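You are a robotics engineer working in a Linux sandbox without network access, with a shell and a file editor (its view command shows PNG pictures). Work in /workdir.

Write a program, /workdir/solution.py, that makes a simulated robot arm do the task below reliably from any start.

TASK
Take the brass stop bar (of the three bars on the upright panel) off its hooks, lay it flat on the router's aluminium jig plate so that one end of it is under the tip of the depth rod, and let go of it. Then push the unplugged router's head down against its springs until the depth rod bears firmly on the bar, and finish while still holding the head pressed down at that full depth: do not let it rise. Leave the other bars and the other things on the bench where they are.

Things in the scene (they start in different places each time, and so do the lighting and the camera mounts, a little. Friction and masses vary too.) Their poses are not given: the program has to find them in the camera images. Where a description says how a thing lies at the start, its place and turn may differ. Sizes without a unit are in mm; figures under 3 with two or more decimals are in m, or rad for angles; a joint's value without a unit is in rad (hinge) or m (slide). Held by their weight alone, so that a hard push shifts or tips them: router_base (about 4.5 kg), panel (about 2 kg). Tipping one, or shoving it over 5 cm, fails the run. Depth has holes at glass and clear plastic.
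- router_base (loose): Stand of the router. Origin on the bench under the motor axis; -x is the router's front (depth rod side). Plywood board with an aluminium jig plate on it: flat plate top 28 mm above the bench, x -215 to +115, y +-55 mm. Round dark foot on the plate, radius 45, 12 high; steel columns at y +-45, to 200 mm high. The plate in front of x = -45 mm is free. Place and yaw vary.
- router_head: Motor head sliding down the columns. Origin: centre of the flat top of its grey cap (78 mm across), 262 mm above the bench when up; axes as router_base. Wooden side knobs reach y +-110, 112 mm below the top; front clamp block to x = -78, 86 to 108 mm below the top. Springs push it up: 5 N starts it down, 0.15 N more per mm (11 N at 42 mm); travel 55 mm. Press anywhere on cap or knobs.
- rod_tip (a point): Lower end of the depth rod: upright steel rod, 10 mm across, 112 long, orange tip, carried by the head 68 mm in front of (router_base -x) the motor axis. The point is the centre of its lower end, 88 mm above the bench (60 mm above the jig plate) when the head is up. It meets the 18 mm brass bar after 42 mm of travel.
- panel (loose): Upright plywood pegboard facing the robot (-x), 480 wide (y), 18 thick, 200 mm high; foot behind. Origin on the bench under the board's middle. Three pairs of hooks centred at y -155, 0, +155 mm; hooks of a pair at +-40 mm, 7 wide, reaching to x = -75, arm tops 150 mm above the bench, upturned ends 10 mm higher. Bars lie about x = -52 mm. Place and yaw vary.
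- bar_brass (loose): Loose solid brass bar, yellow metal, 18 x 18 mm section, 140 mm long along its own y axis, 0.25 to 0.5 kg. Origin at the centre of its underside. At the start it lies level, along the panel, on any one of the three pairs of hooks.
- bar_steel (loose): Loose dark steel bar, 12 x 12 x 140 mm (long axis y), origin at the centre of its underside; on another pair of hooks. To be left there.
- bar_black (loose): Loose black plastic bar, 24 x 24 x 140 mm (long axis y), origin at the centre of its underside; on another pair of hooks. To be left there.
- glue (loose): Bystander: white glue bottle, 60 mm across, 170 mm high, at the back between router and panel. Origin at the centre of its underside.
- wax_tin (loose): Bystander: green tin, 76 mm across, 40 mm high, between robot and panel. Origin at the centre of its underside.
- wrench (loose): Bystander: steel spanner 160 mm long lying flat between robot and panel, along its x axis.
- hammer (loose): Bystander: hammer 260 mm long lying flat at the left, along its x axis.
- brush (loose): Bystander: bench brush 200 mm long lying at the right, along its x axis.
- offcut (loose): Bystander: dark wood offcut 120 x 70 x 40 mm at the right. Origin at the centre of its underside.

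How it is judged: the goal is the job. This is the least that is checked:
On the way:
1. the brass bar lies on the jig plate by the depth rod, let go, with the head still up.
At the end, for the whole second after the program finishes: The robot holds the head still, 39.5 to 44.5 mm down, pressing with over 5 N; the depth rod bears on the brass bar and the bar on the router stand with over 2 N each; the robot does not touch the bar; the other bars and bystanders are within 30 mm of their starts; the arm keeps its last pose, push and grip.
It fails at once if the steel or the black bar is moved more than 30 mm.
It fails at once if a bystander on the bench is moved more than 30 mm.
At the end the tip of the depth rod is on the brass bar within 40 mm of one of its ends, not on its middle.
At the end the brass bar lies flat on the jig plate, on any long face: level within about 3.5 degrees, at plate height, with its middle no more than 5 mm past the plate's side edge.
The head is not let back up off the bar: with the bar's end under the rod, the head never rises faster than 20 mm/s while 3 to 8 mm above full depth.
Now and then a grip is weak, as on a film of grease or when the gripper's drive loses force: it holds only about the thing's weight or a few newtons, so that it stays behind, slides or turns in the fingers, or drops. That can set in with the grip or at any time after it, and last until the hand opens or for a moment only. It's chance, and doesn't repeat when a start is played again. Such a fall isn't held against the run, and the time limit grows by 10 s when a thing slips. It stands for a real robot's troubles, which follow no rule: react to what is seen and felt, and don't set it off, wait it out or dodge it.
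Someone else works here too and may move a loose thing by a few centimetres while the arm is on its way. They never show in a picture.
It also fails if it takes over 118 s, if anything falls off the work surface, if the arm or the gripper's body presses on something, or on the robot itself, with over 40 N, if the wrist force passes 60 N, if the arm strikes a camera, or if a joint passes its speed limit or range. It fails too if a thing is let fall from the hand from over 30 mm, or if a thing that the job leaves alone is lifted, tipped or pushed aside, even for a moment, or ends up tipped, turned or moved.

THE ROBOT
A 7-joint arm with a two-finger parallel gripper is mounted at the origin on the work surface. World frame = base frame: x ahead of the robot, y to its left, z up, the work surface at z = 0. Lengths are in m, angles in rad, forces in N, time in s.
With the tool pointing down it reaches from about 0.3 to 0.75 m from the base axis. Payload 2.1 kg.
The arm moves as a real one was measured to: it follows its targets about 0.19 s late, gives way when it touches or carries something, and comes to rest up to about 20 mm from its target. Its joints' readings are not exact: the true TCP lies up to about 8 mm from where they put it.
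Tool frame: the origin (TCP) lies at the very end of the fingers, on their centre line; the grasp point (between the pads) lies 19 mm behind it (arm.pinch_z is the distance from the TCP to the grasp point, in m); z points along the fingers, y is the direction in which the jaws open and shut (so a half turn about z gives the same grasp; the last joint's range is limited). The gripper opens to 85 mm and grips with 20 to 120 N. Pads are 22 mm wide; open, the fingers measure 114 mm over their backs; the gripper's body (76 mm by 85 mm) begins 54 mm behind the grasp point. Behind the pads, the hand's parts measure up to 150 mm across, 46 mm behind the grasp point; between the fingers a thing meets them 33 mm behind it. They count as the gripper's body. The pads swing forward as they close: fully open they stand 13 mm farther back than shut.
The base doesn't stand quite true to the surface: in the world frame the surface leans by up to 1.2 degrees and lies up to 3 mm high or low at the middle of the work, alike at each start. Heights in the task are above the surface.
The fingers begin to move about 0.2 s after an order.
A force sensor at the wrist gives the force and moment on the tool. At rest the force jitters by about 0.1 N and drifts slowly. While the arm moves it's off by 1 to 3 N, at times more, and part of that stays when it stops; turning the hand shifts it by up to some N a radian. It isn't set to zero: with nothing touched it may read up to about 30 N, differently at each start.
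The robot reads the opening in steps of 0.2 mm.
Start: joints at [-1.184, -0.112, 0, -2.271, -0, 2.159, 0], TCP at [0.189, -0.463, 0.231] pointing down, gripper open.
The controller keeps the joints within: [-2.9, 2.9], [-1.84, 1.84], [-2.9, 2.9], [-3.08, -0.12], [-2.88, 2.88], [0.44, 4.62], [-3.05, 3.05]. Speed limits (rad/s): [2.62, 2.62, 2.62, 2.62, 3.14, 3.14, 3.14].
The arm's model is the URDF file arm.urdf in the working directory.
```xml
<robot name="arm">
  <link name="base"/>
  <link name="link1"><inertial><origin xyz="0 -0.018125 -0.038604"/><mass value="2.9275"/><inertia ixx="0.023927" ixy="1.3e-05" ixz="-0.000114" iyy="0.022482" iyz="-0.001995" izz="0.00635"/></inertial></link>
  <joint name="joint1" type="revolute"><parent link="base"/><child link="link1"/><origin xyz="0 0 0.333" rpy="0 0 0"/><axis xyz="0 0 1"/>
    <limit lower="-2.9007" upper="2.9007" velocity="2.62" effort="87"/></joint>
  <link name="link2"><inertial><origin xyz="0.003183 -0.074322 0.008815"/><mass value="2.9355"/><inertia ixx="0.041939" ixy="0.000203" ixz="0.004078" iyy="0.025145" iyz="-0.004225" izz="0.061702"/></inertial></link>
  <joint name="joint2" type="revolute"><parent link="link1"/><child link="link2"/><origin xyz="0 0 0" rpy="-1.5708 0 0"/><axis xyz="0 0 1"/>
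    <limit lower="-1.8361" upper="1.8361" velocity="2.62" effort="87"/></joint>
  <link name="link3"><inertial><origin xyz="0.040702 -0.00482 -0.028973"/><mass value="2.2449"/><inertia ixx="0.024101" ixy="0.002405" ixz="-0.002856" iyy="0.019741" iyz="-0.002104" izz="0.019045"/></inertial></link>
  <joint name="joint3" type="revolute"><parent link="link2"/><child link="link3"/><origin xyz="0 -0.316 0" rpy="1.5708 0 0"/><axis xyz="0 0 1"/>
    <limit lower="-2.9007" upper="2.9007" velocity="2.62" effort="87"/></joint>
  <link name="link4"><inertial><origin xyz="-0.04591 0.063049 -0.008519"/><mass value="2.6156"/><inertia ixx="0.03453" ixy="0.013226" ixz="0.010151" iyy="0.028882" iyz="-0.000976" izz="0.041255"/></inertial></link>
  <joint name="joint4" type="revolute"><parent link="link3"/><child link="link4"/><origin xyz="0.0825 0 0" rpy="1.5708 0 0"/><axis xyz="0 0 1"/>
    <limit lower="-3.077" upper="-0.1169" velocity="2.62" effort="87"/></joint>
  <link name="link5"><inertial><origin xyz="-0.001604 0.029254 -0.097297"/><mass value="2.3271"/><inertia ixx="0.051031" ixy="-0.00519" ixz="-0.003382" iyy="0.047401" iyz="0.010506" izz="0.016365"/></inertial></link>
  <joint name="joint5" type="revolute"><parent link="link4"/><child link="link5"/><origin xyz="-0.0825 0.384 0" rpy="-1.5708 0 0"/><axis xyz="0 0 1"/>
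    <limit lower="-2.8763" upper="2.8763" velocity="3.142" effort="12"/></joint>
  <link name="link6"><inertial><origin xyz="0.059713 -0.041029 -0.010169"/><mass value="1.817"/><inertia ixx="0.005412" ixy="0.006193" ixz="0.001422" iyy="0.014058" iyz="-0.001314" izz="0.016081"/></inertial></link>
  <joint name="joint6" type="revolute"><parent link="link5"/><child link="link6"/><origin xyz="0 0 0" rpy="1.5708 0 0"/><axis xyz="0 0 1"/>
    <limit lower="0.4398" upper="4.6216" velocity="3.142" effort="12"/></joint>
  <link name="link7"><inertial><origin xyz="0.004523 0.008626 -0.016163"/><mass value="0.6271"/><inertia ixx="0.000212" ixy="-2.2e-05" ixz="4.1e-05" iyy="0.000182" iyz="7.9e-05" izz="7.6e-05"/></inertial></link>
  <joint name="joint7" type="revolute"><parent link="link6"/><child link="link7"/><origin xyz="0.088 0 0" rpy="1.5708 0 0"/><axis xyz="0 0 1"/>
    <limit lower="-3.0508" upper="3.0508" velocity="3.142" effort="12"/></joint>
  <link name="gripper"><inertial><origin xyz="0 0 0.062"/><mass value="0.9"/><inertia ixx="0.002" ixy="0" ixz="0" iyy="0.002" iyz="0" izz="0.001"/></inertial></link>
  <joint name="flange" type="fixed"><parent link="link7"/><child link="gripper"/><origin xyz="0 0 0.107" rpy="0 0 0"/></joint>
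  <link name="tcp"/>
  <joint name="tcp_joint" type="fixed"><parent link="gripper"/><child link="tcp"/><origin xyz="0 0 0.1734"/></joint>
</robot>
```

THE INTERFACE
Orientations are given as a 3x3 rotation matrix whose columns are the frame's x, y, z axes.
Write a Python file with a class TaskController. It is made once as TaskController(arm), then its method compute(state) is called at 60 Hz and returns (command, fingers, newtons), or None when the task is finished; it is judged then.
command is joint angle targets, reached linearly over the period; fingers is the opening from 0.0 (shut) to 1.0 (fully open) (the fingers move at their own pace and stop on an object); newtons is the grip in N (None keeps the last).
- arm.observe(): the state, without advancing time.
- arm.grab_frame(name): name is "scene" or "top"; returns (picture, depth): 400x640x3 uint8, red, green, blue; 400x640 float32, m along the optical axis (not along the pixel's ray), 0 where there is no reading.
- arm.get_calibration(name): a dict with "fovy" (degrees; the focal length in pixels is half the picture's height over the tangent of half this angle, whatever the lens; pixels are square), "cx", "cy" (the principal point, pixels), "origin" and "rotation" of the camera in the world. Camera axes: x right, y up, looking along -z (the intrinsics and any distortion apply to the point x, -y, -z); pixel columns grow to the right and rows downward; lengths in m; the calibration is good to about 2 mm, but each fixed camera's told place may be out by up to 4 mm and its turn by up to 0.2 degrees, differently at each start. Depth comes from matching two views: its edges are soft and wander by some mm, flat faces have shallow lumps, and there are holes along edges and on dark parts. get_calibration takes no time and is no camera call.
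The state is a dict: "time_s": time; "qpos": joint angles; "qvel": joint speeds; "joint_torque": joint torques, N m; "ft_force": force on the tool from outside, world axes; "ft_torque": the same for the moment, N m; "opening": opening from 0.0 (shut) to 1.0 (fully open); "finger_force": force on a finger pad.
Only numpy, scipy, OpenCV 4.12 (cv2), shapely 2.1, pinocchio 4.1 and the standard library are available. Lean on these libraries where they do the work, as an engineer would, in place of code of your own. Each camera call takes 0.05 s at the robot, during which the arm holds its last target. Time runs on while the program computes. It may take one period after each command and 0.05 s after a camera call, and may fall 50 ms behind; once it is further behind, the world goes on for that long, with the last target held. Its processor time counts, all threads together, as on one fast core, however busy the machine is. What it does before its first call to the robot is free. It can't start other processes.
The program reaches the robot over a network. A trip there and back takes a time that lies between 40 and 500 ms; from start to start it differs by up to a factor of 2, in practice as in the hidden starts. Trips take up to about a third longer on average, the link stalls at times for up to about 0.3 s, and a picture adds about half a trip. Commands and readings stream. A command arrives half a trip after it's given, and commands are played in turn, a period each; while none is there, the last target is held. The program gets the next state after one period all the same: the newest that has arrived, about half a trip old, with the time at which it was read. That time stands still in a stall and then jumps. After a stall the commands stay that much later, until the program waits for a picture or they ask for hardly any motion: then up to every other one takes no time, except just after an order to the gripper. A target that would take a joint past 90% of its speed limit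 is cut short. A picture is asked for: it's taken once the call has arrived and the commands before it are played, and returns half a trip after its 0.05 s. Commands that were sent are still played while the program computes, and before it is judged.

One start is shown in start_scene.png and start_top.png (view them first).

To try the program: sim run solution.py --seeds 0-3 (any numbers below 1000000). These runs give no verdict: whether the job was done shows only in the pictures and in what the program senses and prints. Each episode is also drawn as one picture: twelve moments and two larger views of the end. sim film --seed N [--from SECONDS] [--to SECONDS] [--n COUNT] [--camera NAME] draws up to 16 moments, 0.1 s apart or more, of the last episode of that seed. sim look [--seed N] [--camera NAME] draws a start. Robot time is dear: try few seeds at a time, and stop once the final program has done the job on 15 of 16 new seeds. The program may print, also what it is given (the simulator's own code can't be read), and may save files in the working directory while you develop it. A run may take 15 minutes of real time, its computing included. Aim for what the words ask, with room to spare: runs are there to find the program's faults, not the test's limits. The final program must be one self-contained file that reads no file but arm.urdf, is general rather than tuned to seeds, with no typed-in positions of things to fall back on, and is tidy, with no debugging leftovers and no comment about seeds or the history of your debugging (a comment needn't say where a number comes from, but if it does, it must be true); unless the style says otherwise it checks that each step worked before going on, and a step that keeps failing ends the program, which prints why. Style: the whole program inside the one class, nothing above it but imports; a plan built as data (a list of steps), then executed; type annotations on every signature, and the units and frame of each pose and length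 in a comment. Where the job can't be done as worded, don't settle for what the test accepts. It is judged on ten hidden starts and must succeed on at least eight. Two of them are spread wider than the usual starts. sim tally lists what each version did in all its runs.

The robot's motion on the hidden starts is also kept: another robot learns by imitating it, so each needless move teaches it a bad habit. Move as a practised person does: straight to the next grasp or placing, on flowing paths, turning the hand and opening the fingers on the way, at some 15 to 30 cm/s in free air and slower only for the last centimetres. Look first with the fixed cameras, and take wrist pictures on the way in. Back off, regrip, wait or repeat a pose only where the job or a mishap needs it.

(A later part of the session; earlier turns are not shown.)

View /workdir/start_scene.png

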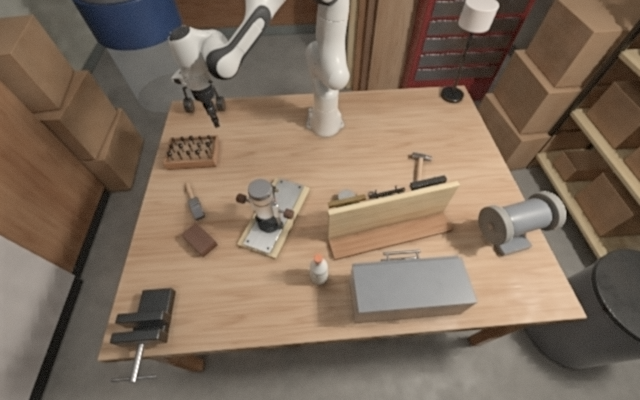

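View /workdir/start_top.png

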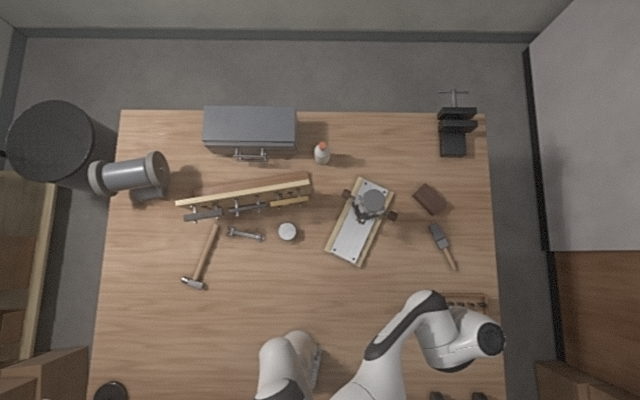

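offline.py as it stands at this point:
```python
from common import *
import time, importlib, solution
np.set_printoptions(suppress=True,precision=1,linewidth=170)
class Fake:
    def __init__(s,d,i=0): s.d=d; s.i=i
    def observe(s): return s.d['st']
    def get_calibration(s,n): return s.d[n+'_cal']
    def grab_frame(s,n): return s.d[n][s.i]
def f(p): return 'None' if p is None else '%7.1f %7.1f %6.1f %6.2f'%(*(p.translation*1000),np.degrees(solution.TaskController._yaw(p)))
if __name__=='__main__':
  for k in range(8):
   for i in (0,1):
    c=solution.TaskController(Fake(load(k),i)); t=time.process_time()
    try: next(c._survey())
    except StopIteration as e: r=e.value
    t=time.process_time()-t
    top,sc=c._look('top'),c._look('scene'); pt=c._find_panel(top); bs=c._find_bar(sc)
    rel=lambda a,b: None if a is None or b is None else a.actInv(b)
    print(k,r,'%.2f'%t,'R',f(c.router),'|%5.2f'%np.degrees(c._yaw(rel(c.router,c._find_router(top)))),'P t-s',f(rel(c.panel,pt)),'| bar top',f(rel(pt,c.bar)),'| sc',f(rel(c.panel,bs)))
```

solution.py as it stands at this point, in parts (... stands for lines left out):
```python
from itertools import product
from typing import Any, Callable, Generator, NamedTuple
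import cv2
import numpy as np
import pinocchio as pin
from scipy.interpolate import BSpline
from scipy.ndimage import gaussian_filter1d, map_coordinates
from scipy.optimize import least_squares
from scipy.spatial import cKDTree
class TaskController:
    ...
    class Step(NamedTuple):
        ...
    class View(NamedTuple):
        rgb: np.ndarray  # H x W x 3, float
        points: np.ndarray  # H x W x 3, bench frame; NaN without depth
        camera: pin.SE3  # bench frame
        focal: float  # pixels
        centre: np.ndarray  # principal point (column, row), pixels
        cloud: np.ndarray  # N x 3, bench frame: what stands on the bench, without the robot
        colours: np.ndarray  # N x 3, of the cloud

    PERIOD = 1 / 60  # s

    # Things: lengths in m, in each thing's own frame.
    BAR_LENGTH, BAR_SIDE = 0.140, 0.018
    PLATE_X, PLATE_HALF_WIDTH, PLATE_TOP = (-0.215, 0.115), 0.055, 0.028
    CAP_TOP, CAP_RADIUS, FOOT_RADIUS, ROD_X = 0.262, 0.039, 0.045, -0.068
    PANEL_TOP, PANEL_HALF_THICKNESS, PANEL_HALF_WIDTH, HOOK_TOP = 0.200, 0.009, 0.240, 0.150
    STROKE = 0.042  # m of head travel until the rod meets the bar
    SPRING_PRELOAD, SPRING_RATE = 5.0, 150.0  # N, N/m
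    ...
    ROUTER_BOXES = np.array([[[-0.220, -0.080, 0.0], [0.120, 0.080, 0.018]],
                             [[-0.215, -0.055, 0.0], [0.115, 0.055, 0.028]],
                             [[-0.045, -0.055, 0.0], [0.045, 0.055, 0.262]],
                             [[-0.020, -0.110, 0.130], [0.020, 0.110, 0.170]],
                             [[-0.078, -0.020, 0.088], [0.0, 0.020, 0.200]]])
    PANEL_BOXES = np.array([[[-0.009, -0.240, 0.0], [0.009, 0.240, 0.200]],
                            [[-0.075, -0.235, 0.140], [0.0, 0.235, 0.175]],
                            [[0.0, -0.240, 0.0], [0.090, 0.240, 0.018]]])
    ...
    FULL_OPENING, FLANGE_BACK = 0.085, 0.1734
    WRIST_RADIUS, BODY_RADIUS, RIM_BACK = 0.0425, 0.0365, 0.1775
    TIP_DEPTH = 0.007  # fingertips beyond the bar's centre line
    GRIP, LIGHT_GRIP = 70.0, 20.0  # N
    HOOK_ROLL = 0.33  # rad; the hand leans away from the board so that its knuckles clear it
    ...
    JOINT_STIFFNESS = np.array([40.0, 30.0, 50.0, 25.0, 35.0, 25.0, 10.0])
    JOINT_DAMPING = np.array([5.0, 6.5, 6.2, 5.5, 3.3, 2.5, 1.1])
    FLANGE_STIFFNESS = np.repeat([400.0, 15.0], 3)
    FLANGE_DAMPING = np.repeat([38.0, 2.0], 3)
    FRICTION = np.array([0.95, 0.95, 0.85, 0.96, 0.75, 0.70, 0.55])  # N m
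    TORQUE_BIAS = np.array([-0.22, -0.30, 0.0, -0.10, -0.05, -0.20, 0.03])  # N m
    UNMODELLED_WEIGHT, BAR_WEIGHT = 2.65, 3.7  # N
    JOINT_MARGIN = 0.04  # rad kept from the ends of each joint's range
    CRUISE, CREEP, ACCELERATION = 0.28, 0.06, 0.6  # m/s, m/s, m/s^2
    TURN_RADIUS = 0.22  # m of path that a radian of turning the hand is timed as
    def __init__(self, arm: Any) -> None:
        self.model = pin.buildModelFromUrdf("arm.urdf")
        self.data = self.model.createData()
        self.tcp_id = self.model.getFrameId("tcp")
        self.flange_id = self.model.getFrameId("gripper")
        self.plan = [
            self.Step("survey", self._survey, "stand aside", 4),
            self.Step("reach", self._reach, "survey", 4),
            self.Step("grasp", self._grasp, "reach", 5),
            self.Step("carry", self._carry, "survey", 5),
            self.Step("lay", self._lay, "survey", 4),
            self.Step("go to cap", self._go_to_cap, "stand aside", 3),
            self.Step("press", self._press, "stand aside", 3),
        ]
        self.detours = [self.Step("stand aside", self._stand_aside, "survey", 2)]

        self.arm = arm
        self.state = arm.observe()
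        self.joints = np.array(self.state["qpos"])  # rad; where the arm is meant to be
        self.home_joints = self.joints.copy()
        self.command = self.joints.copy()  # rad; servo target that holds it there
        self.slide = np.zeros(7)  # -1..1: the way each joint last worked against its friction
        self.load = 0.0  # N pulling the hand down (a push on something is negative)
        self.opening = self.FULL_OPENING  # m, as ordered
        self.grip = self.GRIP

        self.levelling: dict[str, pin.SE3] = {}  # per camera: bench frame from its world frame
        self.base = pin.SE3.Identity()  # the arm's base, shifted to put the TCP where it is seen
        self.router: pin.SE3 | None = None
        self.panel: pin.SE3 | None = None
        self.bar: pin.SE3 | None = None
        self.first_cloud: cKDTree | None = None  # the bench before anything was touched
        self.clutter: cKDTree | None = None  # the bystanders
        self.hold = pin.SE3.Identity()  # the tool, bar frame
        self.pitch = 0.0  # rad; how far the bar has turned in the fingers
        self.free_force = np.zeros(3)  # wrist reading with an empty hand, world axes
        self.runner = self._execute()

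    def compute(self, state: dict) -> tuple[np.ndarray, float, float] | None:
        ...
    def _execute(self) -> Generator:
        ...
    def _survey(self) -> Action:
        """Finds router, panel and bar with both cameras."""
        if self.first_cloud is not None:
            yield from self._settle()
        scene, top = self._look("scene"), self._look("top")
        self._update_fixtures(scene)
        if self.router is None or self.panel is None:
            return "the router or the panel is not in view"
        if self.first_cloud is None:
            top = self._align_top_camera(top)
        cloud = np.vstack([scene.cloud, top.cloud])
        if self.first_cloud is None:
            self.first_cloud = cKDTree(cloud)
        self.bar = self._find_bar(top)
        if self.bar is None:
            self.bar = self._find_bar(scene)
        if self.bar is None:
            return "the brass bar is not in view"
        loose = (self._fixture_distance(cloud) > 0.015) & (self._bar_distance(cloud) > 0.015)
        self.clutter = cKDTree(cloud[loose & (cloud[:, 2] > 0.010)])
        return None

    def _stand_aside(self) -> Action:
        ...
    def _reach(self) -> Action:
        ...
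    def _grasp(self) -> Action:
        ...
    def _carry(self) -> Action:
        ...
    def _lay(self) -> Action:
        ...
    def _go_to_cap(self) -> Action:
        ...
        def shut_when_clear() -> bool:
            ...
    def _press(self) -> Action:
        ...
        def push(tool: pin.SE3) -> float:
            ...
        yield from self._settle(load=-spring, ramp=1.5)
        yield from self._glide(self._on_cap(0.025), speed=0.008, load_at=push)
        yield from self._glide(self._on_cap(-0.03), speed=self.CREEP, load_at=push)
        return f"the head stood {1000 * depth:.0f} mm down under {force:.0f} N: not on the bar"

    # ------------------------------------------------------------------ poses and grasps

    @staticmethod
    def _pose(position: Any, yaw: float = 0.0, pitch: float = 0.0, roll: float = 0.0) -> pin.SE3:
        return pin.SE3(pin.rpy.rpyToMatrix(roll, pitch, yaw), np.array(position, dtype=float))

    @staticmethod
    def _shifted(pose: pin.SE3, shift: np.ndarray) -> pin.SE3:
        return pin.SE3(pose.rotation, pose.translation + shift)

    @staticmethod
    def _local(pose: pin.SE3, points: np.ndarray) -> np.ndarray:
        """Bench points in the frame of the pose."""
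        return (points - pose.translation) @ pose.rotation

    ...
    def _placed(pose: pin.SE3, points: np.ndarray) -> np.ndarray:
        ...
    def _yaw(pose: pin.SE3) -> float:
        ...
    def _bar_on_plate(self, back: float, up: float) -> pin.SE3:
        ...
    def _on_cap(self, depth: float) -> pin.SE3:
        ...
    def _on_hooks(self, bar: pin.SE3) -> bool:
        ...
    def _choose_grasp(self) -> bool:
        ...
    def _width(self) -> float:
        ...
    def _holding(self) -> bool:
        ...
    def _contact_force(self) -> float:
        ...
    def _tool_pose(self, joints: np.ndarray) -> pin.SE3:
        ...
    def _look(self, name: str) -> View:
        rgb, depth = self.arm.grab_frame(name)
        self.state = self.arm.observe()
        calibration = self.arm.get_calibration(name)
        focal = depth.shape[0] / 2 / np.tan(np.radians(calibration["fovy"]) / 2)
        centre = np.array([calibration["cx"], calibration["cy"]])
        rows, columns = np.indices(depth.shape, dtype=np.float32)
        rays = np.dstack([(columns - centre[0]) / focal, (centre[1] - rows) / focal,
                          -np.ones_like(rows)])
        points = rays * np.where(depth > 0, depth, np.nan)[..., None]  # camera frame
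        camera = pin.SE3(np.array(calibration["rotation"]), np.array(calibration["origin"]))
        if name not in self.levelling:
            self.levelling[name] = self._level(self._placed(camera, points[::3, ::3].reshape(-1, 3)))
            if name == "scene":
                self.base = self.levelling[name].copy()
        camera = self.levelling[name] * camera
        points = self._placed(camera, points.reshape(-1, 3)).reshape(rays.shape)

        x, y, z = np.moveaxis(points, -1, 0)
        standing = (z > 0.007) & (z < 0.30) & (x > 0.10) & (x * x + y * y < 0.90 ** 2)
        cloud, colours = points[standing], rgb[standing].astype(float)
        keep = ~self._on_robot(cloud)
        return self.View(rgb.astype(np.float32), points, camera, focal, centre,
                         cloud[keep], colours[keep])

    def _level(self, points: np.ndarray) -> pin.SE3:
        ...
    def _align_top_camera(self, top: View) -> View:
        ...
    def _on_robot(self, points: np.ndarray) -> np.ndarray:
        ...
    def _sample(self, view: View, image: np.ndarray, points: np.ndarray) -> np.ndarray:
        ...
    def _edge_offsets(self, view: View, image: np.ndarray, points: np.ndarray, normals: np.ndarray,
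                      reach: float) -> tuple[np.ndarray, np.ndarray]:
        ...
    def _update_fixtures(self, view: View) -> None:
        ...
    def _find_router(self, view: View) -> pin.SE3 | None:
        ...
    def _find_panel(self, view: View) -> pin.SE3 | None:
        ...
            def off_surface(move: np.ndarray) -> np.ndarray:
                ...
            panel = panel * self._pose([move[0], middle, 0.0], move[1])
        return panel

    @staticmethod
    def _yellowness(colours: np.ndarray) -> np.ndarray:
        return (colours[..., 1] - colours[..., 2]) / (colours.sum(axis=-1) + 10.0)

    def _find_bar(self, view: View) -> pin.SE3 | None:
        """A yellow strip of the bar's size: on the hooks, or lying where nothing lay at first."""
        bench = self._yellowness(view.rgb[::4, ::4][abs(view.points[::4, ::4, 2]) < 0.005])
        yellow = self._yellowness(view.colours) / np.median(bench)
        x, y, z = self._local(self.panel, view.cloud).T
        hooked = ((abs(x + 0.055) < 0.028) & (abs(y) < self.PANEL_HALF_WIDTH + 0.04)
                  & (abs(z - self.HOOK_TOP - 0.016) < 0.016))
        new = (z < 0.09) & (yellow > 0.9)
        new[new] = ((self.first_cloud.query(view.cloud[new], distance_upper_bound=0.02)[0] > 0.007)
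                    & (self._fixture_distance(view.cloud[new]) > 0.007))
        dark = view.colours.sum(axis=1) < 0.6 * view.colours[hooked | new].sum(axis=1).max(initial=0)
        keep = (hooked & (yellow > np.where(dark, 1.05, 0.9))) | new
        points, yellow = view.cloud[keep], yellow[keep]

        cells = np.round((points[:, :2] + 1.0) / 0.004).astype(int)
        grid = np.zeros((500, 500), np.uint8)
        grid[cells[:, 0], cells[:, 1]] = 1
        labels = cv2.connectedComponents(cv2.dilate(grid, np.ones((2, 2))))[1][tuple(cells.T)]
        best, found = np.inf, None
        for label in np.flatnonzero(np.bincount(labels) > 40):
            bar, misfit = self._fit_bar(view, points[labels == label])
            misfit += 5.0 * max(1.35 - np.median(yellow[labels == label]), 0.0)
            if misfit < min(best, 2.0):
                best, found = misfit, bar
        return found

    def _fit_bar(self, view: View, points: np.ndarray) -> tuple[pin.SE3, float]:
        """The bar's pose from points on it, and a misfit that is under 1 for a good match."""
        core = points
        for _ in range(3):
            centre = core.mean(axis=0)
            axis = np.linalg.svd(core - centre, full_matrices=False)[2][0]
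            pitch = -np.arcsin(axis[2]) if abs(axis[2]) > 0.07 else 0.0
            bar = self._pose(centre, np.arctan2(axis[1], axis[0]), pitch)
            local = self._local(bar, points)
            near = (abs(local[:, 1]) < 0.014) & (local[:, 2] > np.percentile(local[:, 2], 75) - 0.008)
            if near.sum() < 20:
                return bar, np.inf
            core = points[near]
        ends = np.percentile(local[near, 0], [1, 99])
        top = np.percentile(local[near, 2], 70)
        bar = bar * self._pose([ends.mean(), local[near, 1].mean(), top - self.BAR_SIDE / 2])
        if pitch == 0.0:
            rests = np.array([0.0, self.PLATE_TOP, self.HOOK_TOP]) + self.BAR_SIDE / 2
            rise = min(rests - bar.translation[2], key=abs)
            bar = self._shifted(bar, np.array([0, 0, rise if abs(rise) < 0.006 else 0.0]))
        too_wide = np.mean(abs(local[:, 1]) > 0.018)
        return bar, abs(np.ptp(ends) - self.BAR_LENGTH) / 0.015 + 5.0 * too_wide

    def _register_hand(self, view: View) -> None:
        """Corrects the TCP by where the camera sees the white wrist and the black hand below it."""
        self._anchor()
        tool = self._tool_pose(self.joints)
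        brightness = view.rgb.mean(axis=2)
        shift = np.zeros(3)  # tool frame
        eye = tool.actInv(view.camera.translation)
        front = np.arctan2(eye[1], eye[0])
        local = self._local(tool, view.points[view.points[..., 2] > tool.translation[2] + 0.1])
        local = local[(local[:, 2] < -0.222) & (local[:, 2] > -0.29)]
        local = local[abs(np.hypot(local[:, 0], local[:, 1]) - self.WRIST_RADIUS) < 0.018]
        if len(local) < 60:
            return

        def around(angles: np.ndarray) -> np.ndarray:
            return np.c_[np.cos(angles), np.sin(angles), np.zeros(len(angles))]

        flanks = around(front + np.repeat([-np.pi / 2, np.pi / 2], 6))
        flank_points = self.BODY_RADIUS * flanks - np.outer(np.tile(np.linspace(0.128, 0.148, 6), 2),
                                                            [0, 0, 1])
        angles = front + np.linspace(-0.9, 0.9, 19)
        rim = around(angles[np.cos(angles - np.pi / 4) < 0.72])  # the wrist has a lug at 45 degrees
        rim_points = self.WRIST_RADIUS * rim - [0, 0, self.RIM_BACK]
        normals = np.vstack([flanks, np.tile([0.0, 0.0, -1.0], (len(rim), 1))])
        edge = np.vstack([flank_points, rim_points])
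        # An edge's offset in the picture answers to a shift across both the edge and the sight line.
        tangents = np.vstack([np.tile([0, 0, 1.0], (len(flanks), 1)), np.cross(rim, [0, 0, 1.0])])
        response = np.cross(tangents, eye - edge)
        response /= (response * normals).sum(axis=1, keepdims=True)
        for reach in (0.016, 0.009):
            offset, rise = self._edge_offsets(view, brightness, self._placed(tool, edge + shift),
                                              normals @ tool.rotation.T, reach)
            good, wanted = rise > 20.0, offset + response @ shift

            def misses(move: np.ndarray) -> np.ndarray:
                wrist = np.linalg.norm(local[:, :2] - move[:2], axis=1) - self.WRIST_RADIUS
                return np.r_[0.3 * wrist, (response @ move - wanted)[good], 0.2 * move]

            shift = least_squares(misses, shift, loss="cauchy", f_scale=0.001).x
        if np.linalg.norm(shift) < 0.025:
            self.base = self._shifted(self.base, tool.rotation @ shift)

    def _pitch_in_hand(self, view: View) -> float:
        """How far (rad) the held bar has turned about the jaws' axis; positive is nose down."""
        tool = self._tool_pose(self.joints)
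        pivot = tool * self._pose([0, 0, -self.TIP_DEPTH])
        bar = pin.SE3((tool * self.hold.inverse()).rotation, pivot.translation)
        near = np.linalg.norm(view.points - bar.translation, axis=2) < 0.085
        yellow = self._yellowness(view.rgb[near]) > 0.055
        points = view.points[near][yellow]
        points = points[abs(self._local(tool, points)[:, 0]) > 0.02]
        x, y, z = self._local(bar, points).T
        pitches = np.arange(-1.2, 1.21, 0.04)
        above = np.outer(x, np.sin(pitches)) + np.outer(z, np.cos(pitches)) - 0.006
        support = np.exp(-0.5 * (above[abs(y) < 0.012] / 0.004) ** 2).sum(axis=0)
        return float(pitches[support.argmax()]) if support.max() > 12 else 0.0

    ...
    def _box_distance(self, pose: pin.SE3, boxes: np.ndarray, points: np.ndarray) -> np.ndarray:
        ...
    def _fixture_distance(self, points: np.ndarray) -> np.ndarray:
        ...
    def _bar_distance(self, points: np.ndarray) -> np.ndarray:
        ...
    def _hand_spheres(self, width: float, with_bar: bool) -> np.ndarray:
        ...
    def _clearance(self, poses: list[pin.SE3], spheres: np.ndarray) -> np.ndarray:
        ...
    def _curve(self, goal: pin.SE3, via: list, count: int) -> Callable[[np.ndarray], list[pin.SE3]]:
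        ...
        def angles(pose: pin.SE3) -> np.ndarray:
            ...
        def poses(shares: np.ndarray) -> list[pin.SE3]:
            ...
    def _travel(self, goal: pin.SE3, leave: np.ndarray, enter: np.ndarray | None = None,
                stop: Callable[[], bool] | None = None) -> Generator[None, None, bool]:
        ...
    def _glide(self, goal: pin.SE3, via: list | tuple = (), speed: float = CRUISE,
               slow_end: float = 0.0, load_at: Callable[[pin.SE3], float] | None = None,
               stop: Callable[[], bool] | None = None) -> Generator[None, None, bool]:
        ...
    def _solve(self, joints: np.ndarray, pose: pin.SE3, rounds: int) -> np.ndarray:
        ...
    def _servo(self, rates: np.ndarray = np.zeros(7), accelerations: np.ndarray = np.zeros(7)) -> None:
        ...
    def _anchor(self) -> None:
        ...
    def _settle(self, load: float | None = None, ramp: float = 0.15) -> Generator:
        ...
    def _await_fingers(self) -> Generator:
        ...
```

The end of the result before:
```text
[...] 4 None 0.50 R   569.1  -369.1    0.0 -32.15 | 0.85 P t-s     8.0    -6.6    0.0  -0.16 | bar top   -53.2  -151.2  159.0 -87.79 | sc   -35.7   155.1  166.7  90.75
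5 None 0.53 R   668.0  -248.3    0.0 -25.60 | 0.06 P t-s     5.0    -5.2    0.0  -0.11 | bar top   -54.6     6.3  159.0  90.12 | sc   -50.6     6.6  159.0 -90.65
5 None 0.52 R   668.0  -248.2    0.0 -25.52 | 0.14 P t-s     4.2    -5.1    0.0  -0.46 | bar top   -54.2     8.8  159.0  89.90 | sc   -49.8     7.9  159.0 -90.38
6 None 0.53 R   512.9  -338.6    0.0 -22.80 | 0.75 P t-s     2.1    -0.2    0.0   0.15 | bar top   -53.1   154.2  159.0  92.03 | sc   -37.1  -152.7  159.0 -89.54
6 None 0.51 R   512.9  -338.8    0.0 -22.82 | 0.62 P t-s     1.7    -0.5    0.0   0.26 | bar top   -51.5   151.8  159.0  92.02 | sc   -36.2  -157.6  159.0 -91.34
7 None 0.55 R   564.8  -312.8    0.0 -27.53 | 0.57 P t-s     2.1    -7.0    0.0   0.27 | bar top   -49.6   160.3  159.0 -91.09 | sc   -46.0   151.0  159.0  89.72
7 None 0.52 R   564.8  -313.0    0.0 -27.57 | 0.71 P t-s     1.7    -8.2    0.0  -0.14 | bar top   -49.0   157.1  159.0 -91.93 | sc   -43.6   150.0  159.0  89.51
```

```bash
cd /workdir; cat > ov.py <<'E'
from offline import *
def crop(c,v,pose,z,xr,yr,rects,s=2):
    X,Y=np.meshgrid(np.arange(*xr,1/s),np.arange(*yr,1/s),indexing='ij'); G=c._placed(pose,np.stack([X,Y,X*0+z],-1)/1000)
    o=np.dstack([c._sample(v,v.rgb[...,i],G) for i in(2,1,0)]); o=(255*(o/255)**.8).astype('u1').copy()
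    for r in rects:
        for p in r: cv2.circle(o,(int((p[1]-yr[0])*s),int((p[0]-xr[0])*s)),1,(0,0,255),-1)
    return o
def rect(c,pose,p,hx,hy):
    a=np.array([[i*hx,j*hy,0] for i in np.linspace(-1,1,7 if hx>hy else 2) for j in np.linspace(-1,1,7 if hx<hy else 2)])
    return c._local(pose,c._placed(p,a))*1000
if __name__=='__main__':
  rows=[]
  for k in range(8):
    c=solution.TaskController(Fake(load(k)))
    try: next(c._survey())
    except StopIteration: pass
    row=[]
    for n in('top','scene'):
        v=c._look(n); p=c._find_panel(v); b=c._find_bar(v) if n=='top' else c.bar
        row.append(np.vstack([crop(c,v,p,200,(-25,25),(-260,260),[rect(c,p,p,.009,.24)],1.7),crop(c,v,p,168,(-85,-20),(-260,260),[rect(c,p,b,.07,.009)],1.7)]))
    rows.append(np.hstack(row))
  cv2.imwrite('v.png',np.vstack(rows))
E
python3 ov.py; python3 - <<'E'
from offline import *
import cProfile,pstats
c=solution.TaskController(Fake(load(0)))
pr=cProfile.Profile(); pr.enable(); t=time.process_time()
try: next(c._survey())
except StopIteration: pass
pr.disable(); print(time.process_time()-t); pstats.Stats(pr).sort_stats('tottime').print_stats(12)
E
env | grep -i thread
```

View /workdir/v.png

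```text
0.570948351
         31503 function calls (31409 primitive calls) in 0.186 seconds

   Ordered by: internal time
   List reduced from 350 to 12 due to restriction <12>

   ncalls  tottime  percall  cumtime  percall filename:lineno(function)
      856    0.035    0.000    0.035    0.000 {method 'reduce' of 'numpy.ufunc' objects}
        2    0.019    0.010    0.052    0.026 /workdir/solution.py:416(_look)
        5    0.015    0.003    0.047    0.009 /workdir/solution.py:682(_box_distance)
       10    0.015    0.002    0.015    0.002 /workdir/solution.py:338(_placed)
        1    0.010    0.010    0.185    0.185 /workdir/solution.py:151(_survey)
        2    0.006    0.003    0.040    0.020 /workdir/solution.py:495(_find_router)
        2    0.005    0.002    0.009    0.004 /workdir/solution.py:462(_on_robot)
       25    0.004    0.000    0.004    0.000 /workdir/solution.py:333(_local)
        1    0.003    0.003    0.011    0.011 /workdir/solution.py:574(_find_bar)
        1    0.003    0.003    0.021    0.021 /workdir/solution.py:452(_align_top_camera)
```

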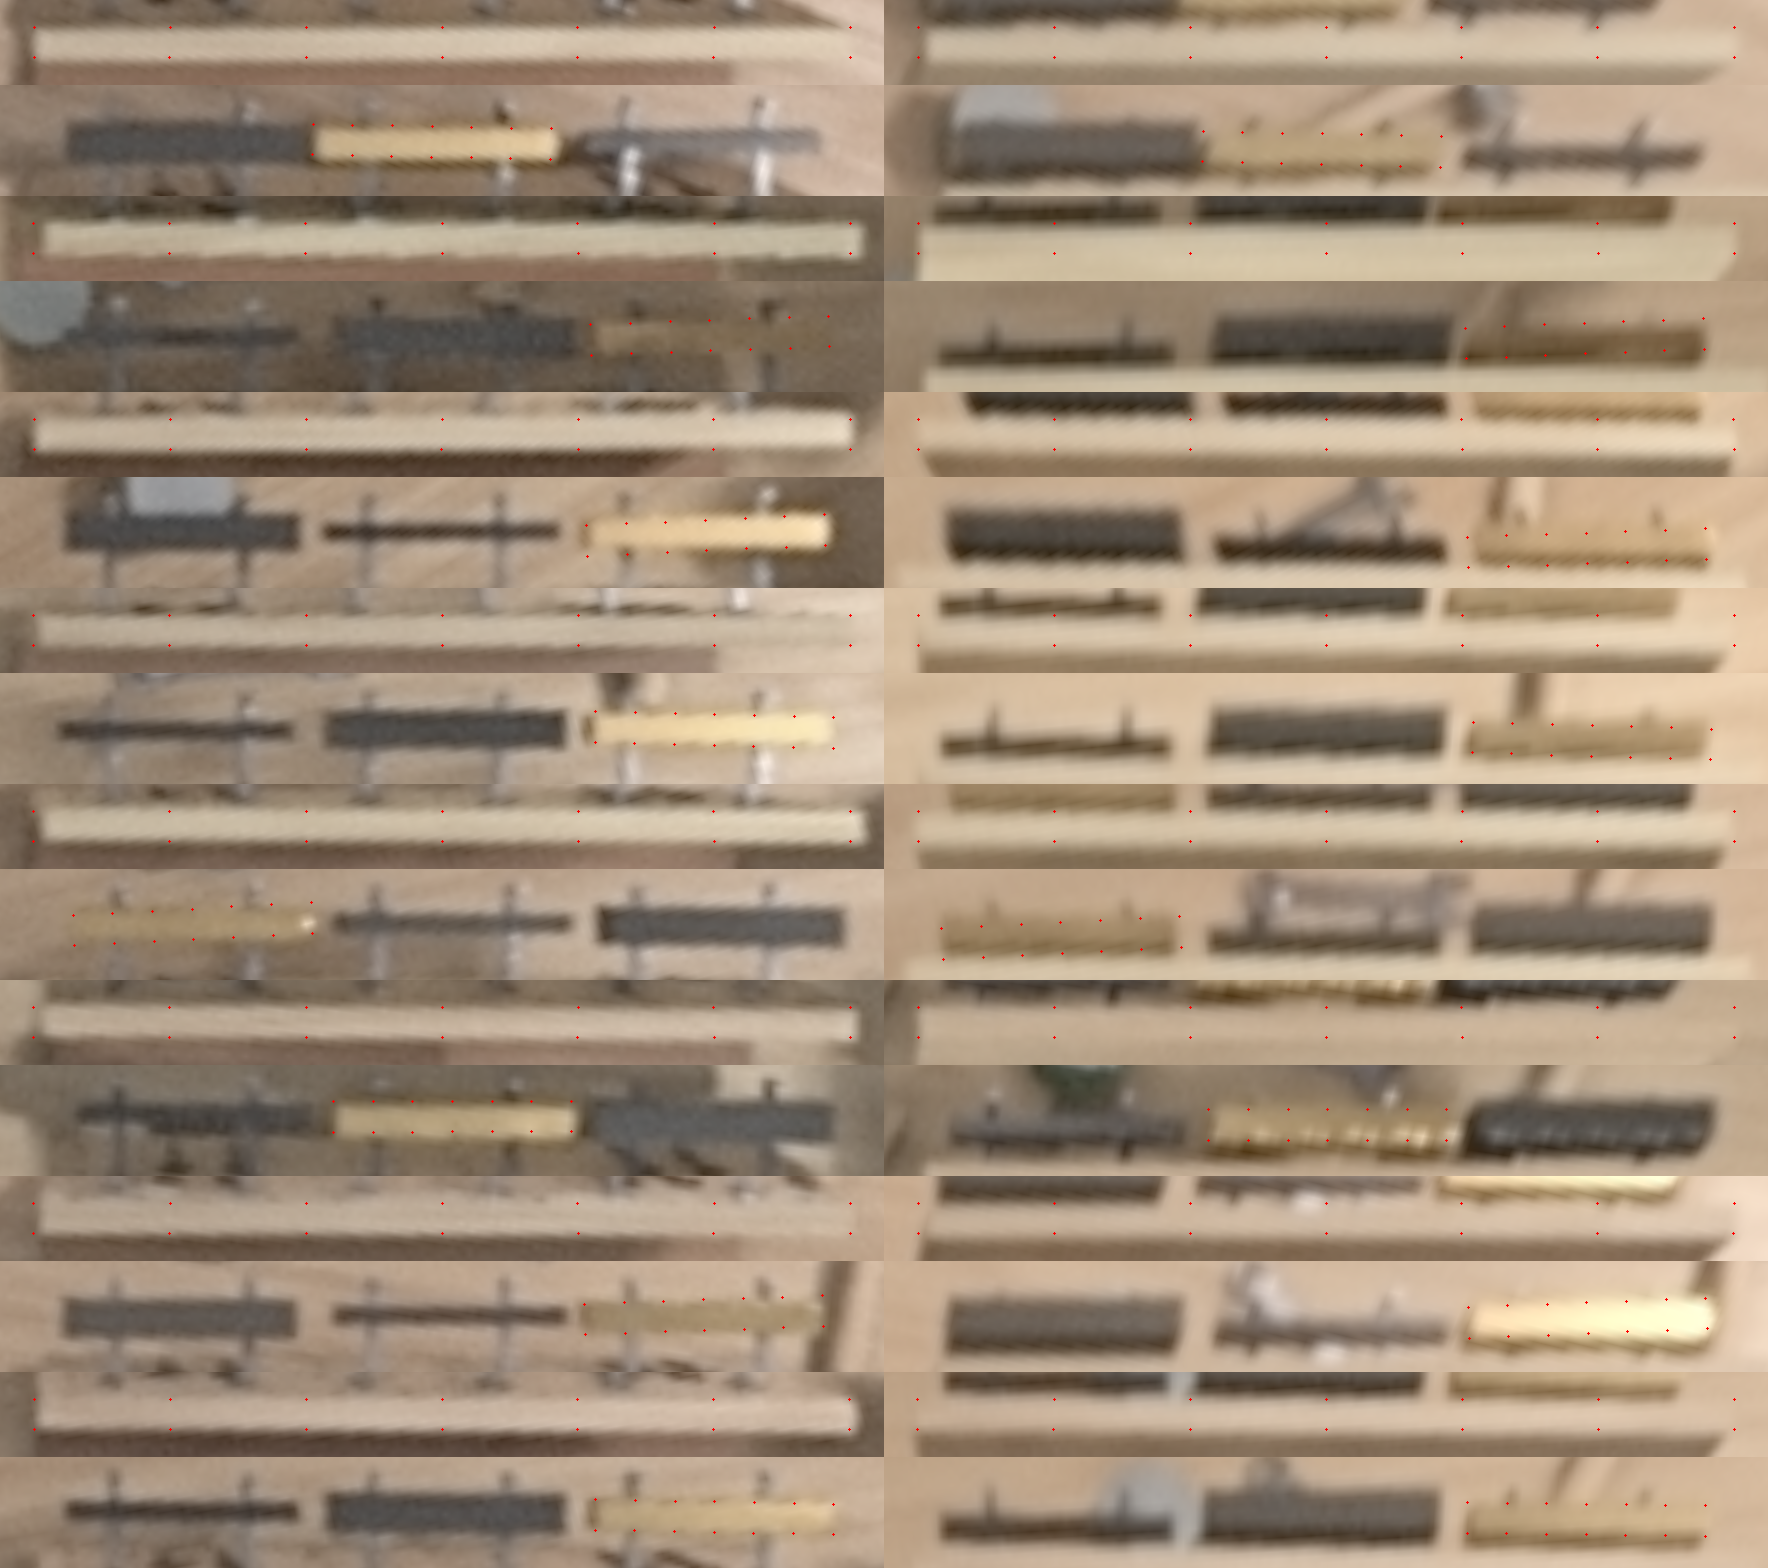

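```bash
cd /workdir; python3 - <<'E'
s=open('solution.py').read()
def rep(a,b):
    global s
    assert s.count(a)==1,(s.count(a),a); s=s.replace(a,b)
rep('''        colours: np.ndarray  # N x 3, of the cloud
''','''        yellow: np.ndarray  # H x W: how yellow, where the bench's wood is 1
        cloud_yellow: np.ndarray  # N: the same for the cloud
''')
rep('''        cloud, colours = points[standing], rgb[standing].astype(float)
        keep = ~self._on_robot(cloud)
        return self.View(rgb.astype(np.float32), points, camera, focal, centre,
                         cloud[keep], colours[keep])
''','''        standing[standing] = ~self._on_robot(points[standing])
        # The pictures' colour is softer than their brightness, so the brightness is softened too.
        rgb = rgb.astype(np.float32)
        red, green, blue = cv2.split(rgb)
        yellow = (green - blue) / (cv2.GaussianBlur(red + green + blue, (0, 0), 1.8) + 10.0)
        yellow /= np.median(yellow[::4, ::4][abs(z[::4, ::4]) < 0.005])
        return self.View(rgb, points, camera, focal, centre, points[standing], yellow, yellow[standing])
''')
a=s.index('    @staticmethod\n    def _yellowness'); b=s.index('        cells = np.round')
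s=s[:a]+'''    def _find_bar(self, view: View) -> pin.SE3 | None:
        """A yellow strip of the bar's size: on the hooks, or lying where nothing lay at first."""
        yellowish = view.cloud_yellow > 0.95
        points, yellow = view.cloud[yellowish], view.cloud_yellow[yellowish]
        x, y, z = self._local(self.panel, points).T
        hooked = ((abs(x + 0.057) < 0.024) & (abs(y) < self.PANEL_HALF_WIDTH + 0.04)
                  & (abs(z - self.HOOK_TOP - 0.015) < 0.013))
        new = z < 0.09
        new[new] = self.first_cloud.query(points[new], distance_upper_bound=0.008)[0] > 0.007
        new[new] = self._fixture_distance(points[new]) > 0.007
        points, yellow = points[hooked | new], yellow[hooked | new]

'''+s[b:]
rep('''            misfit += 5.0 * max(1.35 - np.median(yellow[labels == label]), 0.0)
            if misfit < min(best, 2.0):
                best, found = misfit, bar
        return found
''','''            misfit += 5.0 * max(1.3 - np.median(yellow[labels == label]), 0.0)
            if misfit < min(best, 2.5):
                best, found = misfit, bar
        return None if found is None else self._refine_bar(view, found)
''')
rep('self._fit_bar(view, points[labels','self._fit_bar(points[labels')
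rep('def _fit_bar(self, view: View, points','def _fit_bar(self, points')
rep('''    def _register_hand(''','''    def _refine_bar(self, view: View, bar: pin.SE3) -> pin.SE3:
        """Moves the bar's top face onto the strongest matching outline in the picture."""
        xs, ys = np.arange(-90, 91), np.arange(-24, 25)  # mm, bar frame
        half_length, half_side = round(500 * self.BAR_LENGTH), round(500 * self.BAR_SIDE)
        face = np.dstack([*np.meshgrid(xs, ys, indexing="ij"), np.full((len(xs), len(ys)), half_side)])
        points = self._placed(bar, face / 1000)
        patch = np.dstack([np.log(self._sample(view, view.rgb[..., 1], points) + 10.0),
                           0.8 * self._sample(view, view.yellow, points)])

        def centre_between_edges(profile: np.ndarray, half: int, reach: int) -> float:
            slope = np.linalg.norm(gaussian_filter1d(profile, 1.5, axis=0, order=1), axis=1)
            shifts = np.arange(-reach, reach + 1)
            middle = len(profile) // 2 + shifts
            score = slope[middle - half] * slope[middle + half] * np.exp(-0.5 * (shifts / reach) ** 2)
            return shifts[score.argmax()] / 1000

        rear, front = (centre_between_edges(patch[abs(xs - x) < 25].mean(axis=0), half_side, 6)
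                       for x in (-35, 35))
        along = centre_between_edges(patch[:, abs(ys - 500 * (rear + front)) < 5].mean(axis=1),
                                     half_length, 12)
        return bar * self._pose([along, (rear + front) / 2, 0.0], (front - rear) / 0.070)

    def _register_hand(''')
rep('''        yellow = self._yellowness(view.rgb[near]) > 0.055
        points = view.points[near][yellow]
''','''        points = view.points[near & (view.yellow > 0.8)]
''')
rep('''        return (points - pose.translation) @ pose.rotation
''','''        return (points - pose.translation) @ pose.rotation
''')
rep('''        points = self._placed(camera, points.reshape(-1, 3)).reshape(rays.shape)
''','''        points = cv2.transform(points.astype(np.float32), camera.homogeneous[:3])
''')
rep('''        self.model = pin.build''','''        cv2.setNumThreads(1)
        self.model = pin.build''')
rep('''        cloud = np.vstack([scene.cloud, top.cloud])
        if self.first_cloud is None:
            self.first_cloud = cKDTree(cloud)
''','''        cloud = np.vstack([scene.cloud, top.cloud])
        if self.first_cloud is None:
            self.first_cloud = cKDTree(cloud, balanced_tree=False)
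''')
rep('''        loose = (self._fixture_distance(cloud) > 0.015) & (self._bar_distance(cloud) > 0.015)
        self.clutter = cKDTree(cloud[loose & (cloud[:, 2] > 0.010)])
''','''        cloud = cloud[cloud[:, 2] > 0.010][::2]
        self.clutter = cKDTree(cloud[(self._fixture_distance(cloud) > 0.015)
                                     & (self._bar_distance(cloud) > 0.015)])
''')
rep('k=[4]','k=[2]')
open('solution.py','w').write(s)
E
python3 offline.py; python3 ov.py
```

View /workdir/v.png

```text
Traceback (most recent call last):
  File "/workdir/offline.py", line 17, in <module>
    top,sc=c._look('top'),c._look('scene'); pt=c._find_panel(top); bs=c._find_bar(sc)
                                                                      ~~~~~~~~~~~^^^^
  File "/workdir/solution.py", line 594, in _find_bar
    bar, misfit = self._fit_bar(points[labels == label])
                  ~~~~~~~~~~~~~^^^^^^^^^^^^^^^^^^^^^^^^^
  File "/workdir/solution.py", line 607, in _fit_bar
    bar = self._pose(centre, np.arctan2(axis[1], axis[0]), pitch)
  File "/workdir/solution.py", line 330, in _pose
    return pin.SE3(pin.rpy.rpyToMatrix(roll, pitch, yaw), np.array(position, dtype=float))
                   ~~~~~~~~~~~~~~~~~~~^^^^^^^^^^^^^^^^^^
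Boost.Python.ArgumentError: Python argument types in
    None.rpyToMatrix(float, float, numpy.float32)
did not match C++ signature:
    rpyToMatrix(Eigen::MatrixBase<Eigen::Matrix<double, 3, 1, 0, 3, 1> > rpy)
    rpyToMatrix(double roll, double pitch, double yaw)
Traceback (most recent call last):
  File "/workdir/ov.py", line 19, in <module>
    v=c._look(n); p=c._find_panel(v); b=c._find_bar(v) if n=='top' else c.bar
                                        ~~~~~~~~~~~^^^
  File "/workdir/solution.py", line 594, in _find_bar
    bar, misfit = self._fit_bar(points[labels == label])
                  ~~~~~~~~~~~~~^^^^^^^^^^^^^^^^^^^^^^^^^
  File "/workdir/solution.py", line 607, in _fit_bar
    bar = self._pose(centre, np.arctan2(axis[1], axis[0]), pitch)
  File "/workdir/solution.py", line 330, in _pose
    return pin.SE3(pin.rpy.rpyToMatrix(roll, pitch, yaw), np.array(position, dtype=float))
                   ~~~~~~~~~~~~~~~~~~~^^^^^^^^^^^^^^^^^^
Boost.Python.ArgumentError: Python argument types in
    None.rpyToMatrix(float, float, numpy.float32)
did not match C++ signature:
    rpyToMatrix(Eigen::MatrixBase<Eigen::Matrix<double, 3, 1, 0, 3, 1> > rpy)
    rpyToMatrix(double roll, double pitch, double yaw)
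```

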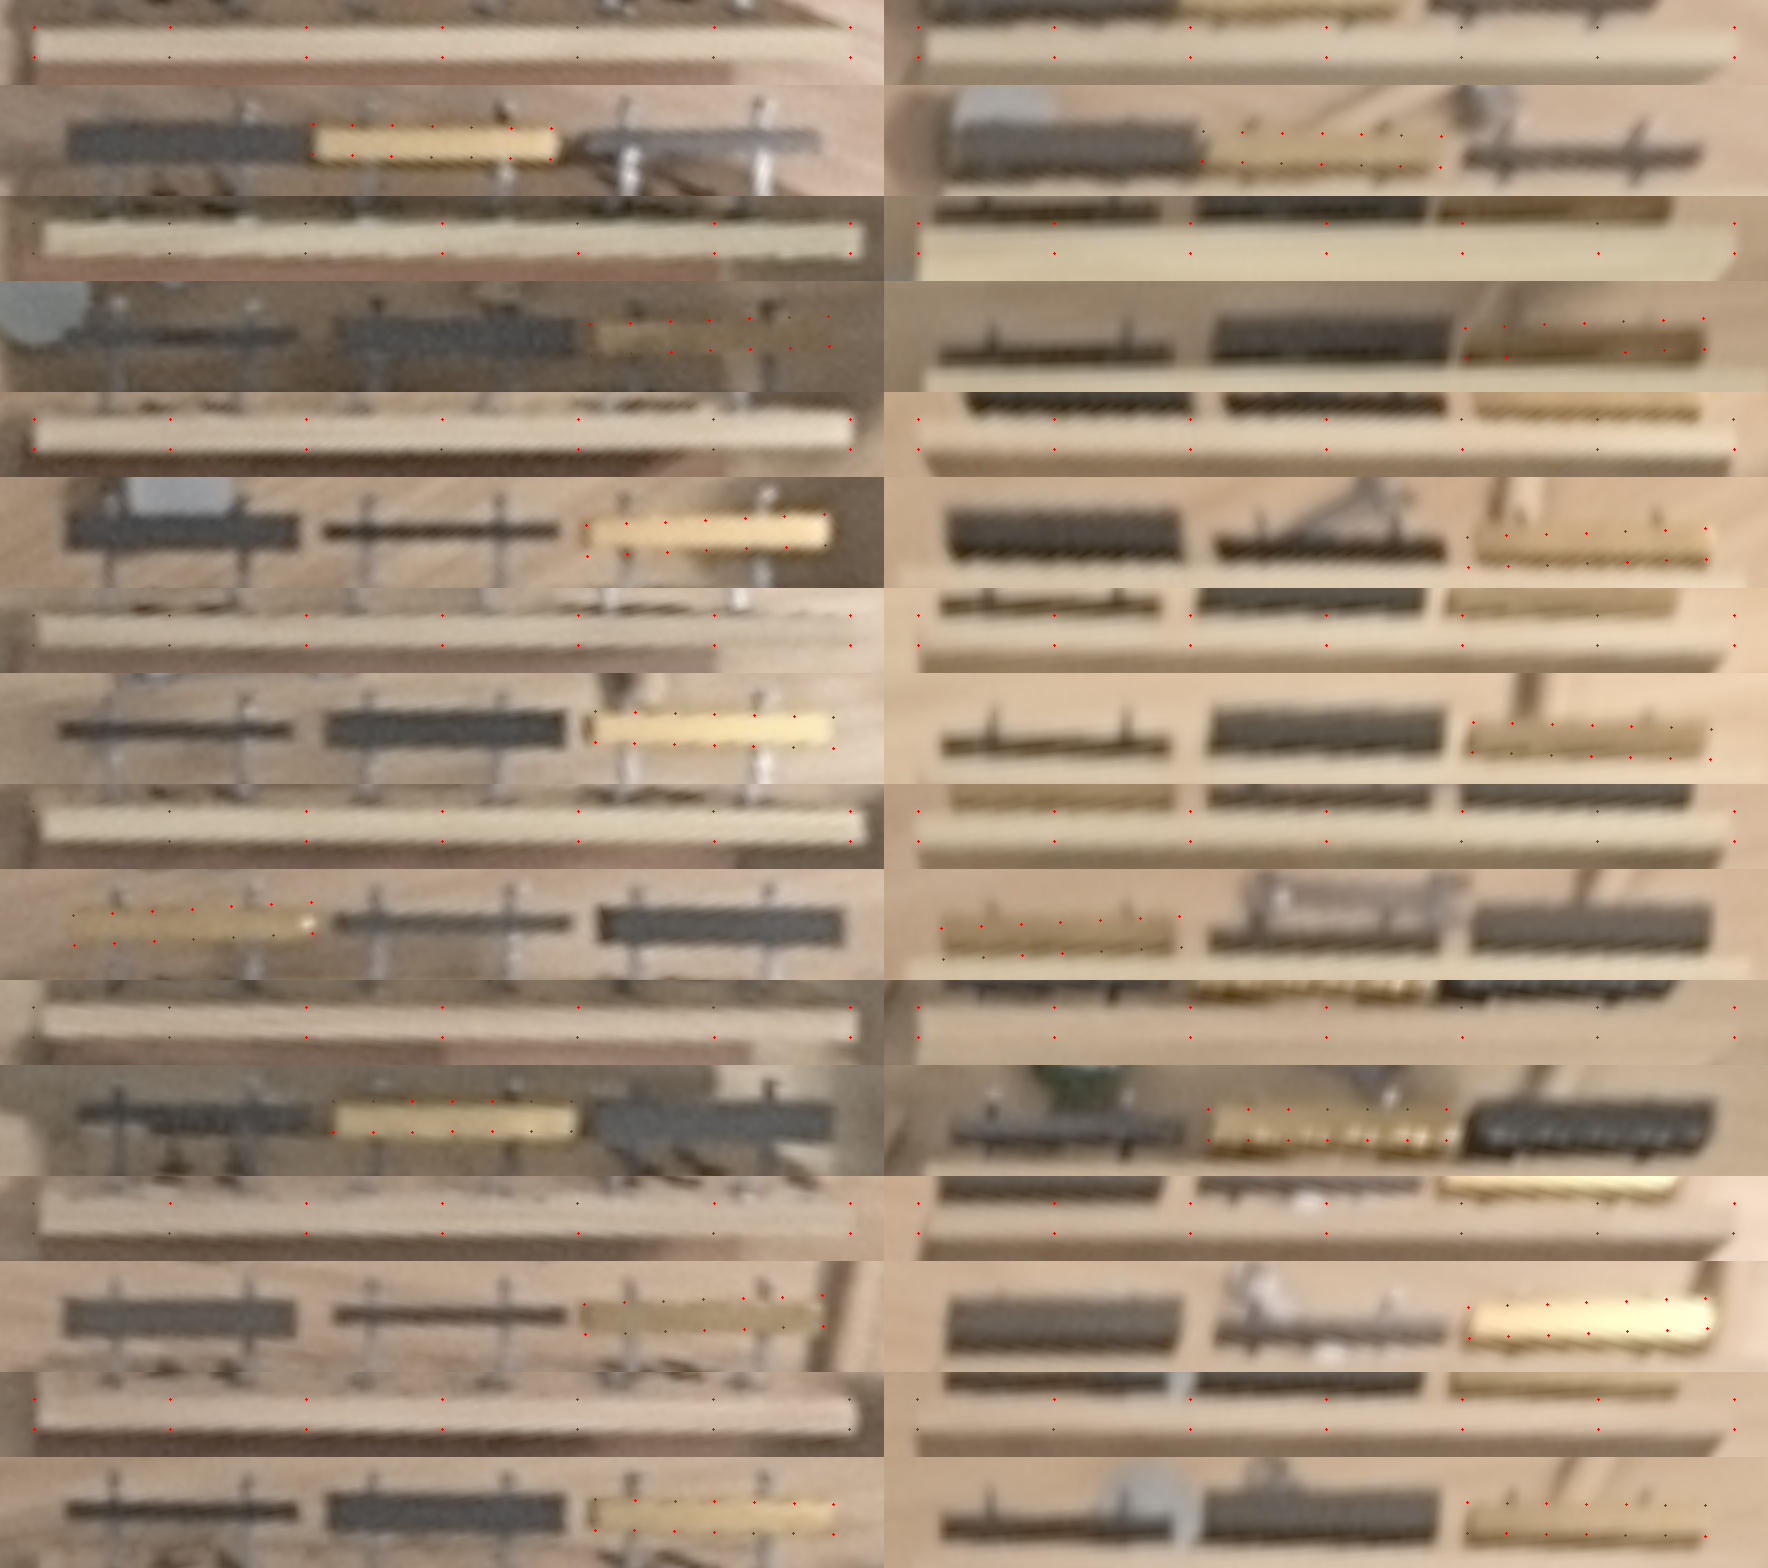

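```bash
cd /workdir; sed -i 's/camera.homogeneous\[:3\])$/camera.homogeneous[:3]).astype(float)/; s/cv2.transform(points.astype(np.float32), /cv2.transform(points, /' solution.py; sed -i 's/\[:3\]).astype(float)/[:3])/; s/points = rays \* np.where(depth > 0, depth, np.nan)\[..., None\]/points = rays * np.where(depth > 0, depth, np.nan).astype(float)[..., None]/' solution.py; python3 offline.py
```

```text
0 None 0.14 R   546.5  -398.9    0.0 -34.14 | 0.22 P t-s     4.3     3.5    0.0  -0.15 | bar top   -50.4    -3.0  159.0  90.61 | sc   -47.7    -1.1  159.0 -89.98
0 None 0.14 R   546.6  -398.8    0.0 -34.20 | 0.16 P t-s     4.5    -0.3    0.0  -0.10 | bar top   -50.4    -2.4  159.0  90.16 | sc   -47.5    -4.1  159.0 -88.91
1 None 0.13 R   502.3  -138.2    0.0  -4.41 | 0.28 P t-s     2.8    -5.3    0.0   0.35 | bar top   -52.9   160.1  159.0 -87.98 | sc   -45.7   151.2  159.0  90.34
1 None 0.12 R   502.4  -138.1    0.0  -4.40 | 0.18 P t-s     2.9    -5.1    0.0   0.23 | bar top   -51.1   160.7  159.0 -91.61 | sc   -45.3   151.4  159.0  90.00
2 None 0.13 R   504.2  -261.8    0.0 -32.07 | 0.68 P t-s     6.0    -2.5    0.0  -0.59 | bar top   -52.8   158.3  159.0 -89.12 | sc   -42.5   156.1  159.0  89.58
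2 None 0.12 R   504.0  -261.9    0.0 -32.05 | 0.72 P t-s     6.3    -3.6    0.0  -0.25 | bar top   -52.3   160.2  159.0 -90.02 | sc   -42.7   157.2  159.0  89.34
3 None 0.12 R   546.3  -269.5    0.0 -16.20 | 0.30 P t-s     5.6    -4.3    0.0  -0.25 | bar top   -52.4   159.4  159.0 -89.78 | sc   -45.5   152.5  159.0  91.01
3 None 0.13 R   546.3  -269.3    0.0 -16.18 | 0.19 P t-s     3.2     0.8    0.0  -0.30 | bar top   -52.4   157.7  159.0 -89.53 | sc   -45.1   155.4  159.0  90.02
4 None 0.12 R   569.5  -369.3    0.0 -32.09 | 0.16 P t-s     8.5    -9.2    0.0  -0.14 | bar top   -53.0  -145.5  159.0 -89.47 | sc   -44.6  -157.9  159.0  89.88
4 None 0.12 R   569.1  -369.1    0.0 -32.15 | 0.85 P t-s     8.0    -6.6    0.0  -0.16 | bar top   -53.4  -146.2  159.0 -89.41 | sc   -45.1  -157.4  159.0  89.87
5 None 0.11 R   668.0  -248.3    0.0 -25.60 | 0.06 P t-s     5.0    -5.2    0.0  -0.11 | bar top   -52.1     8.3  159.0  89.31 | sc   -49.0     7.6  159.0 -91.72
5 None 0.11 R   668.0  -248.2    0.0 -25.52 | 0.14 P t-s     4.2    -5.1    0.0  -0.46 | bar top   -52.2     7.8  159.0  89.90 | sc   -48.3     6.9  159.0 -91.16
6 None 0.11 R   512.9  -338.6    0.0 -22.80 | 0.75 P t-s     2.1    -0.2    0.0   0.15 | bar top   -52.0   153.2  159.0  90.39 | sc   -49.9   156.5  159.0 -89.65
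6 None 0.14 R   512.9  -338.8    0.0 -22.82 | 0.62 P t-s     1.7    -0.5    0.0   0.26 | bar top   -51.6   150.8  159.0  90.48 | sc   -50.3   155.2  159.0 -89.13
7 None 0.12 R   564.8  -312.8    0.0 -27.53 | 0.57 P t-s     2.1    -7.0    0.0   0.27 | bar top   -50.2   155.5  159.0 -90.53 | sc   -48.1   152.4  159.0  89.60
7 None 0.12 R   564.8  -313.0    0.0 -27.57 | 0.71 P t-s     1.7    -8.2    0.0  -0.14 | bar top   -50.6   156.2  159.0 -89.48 | sc   -42.4   150.6  159.0  89.87
```

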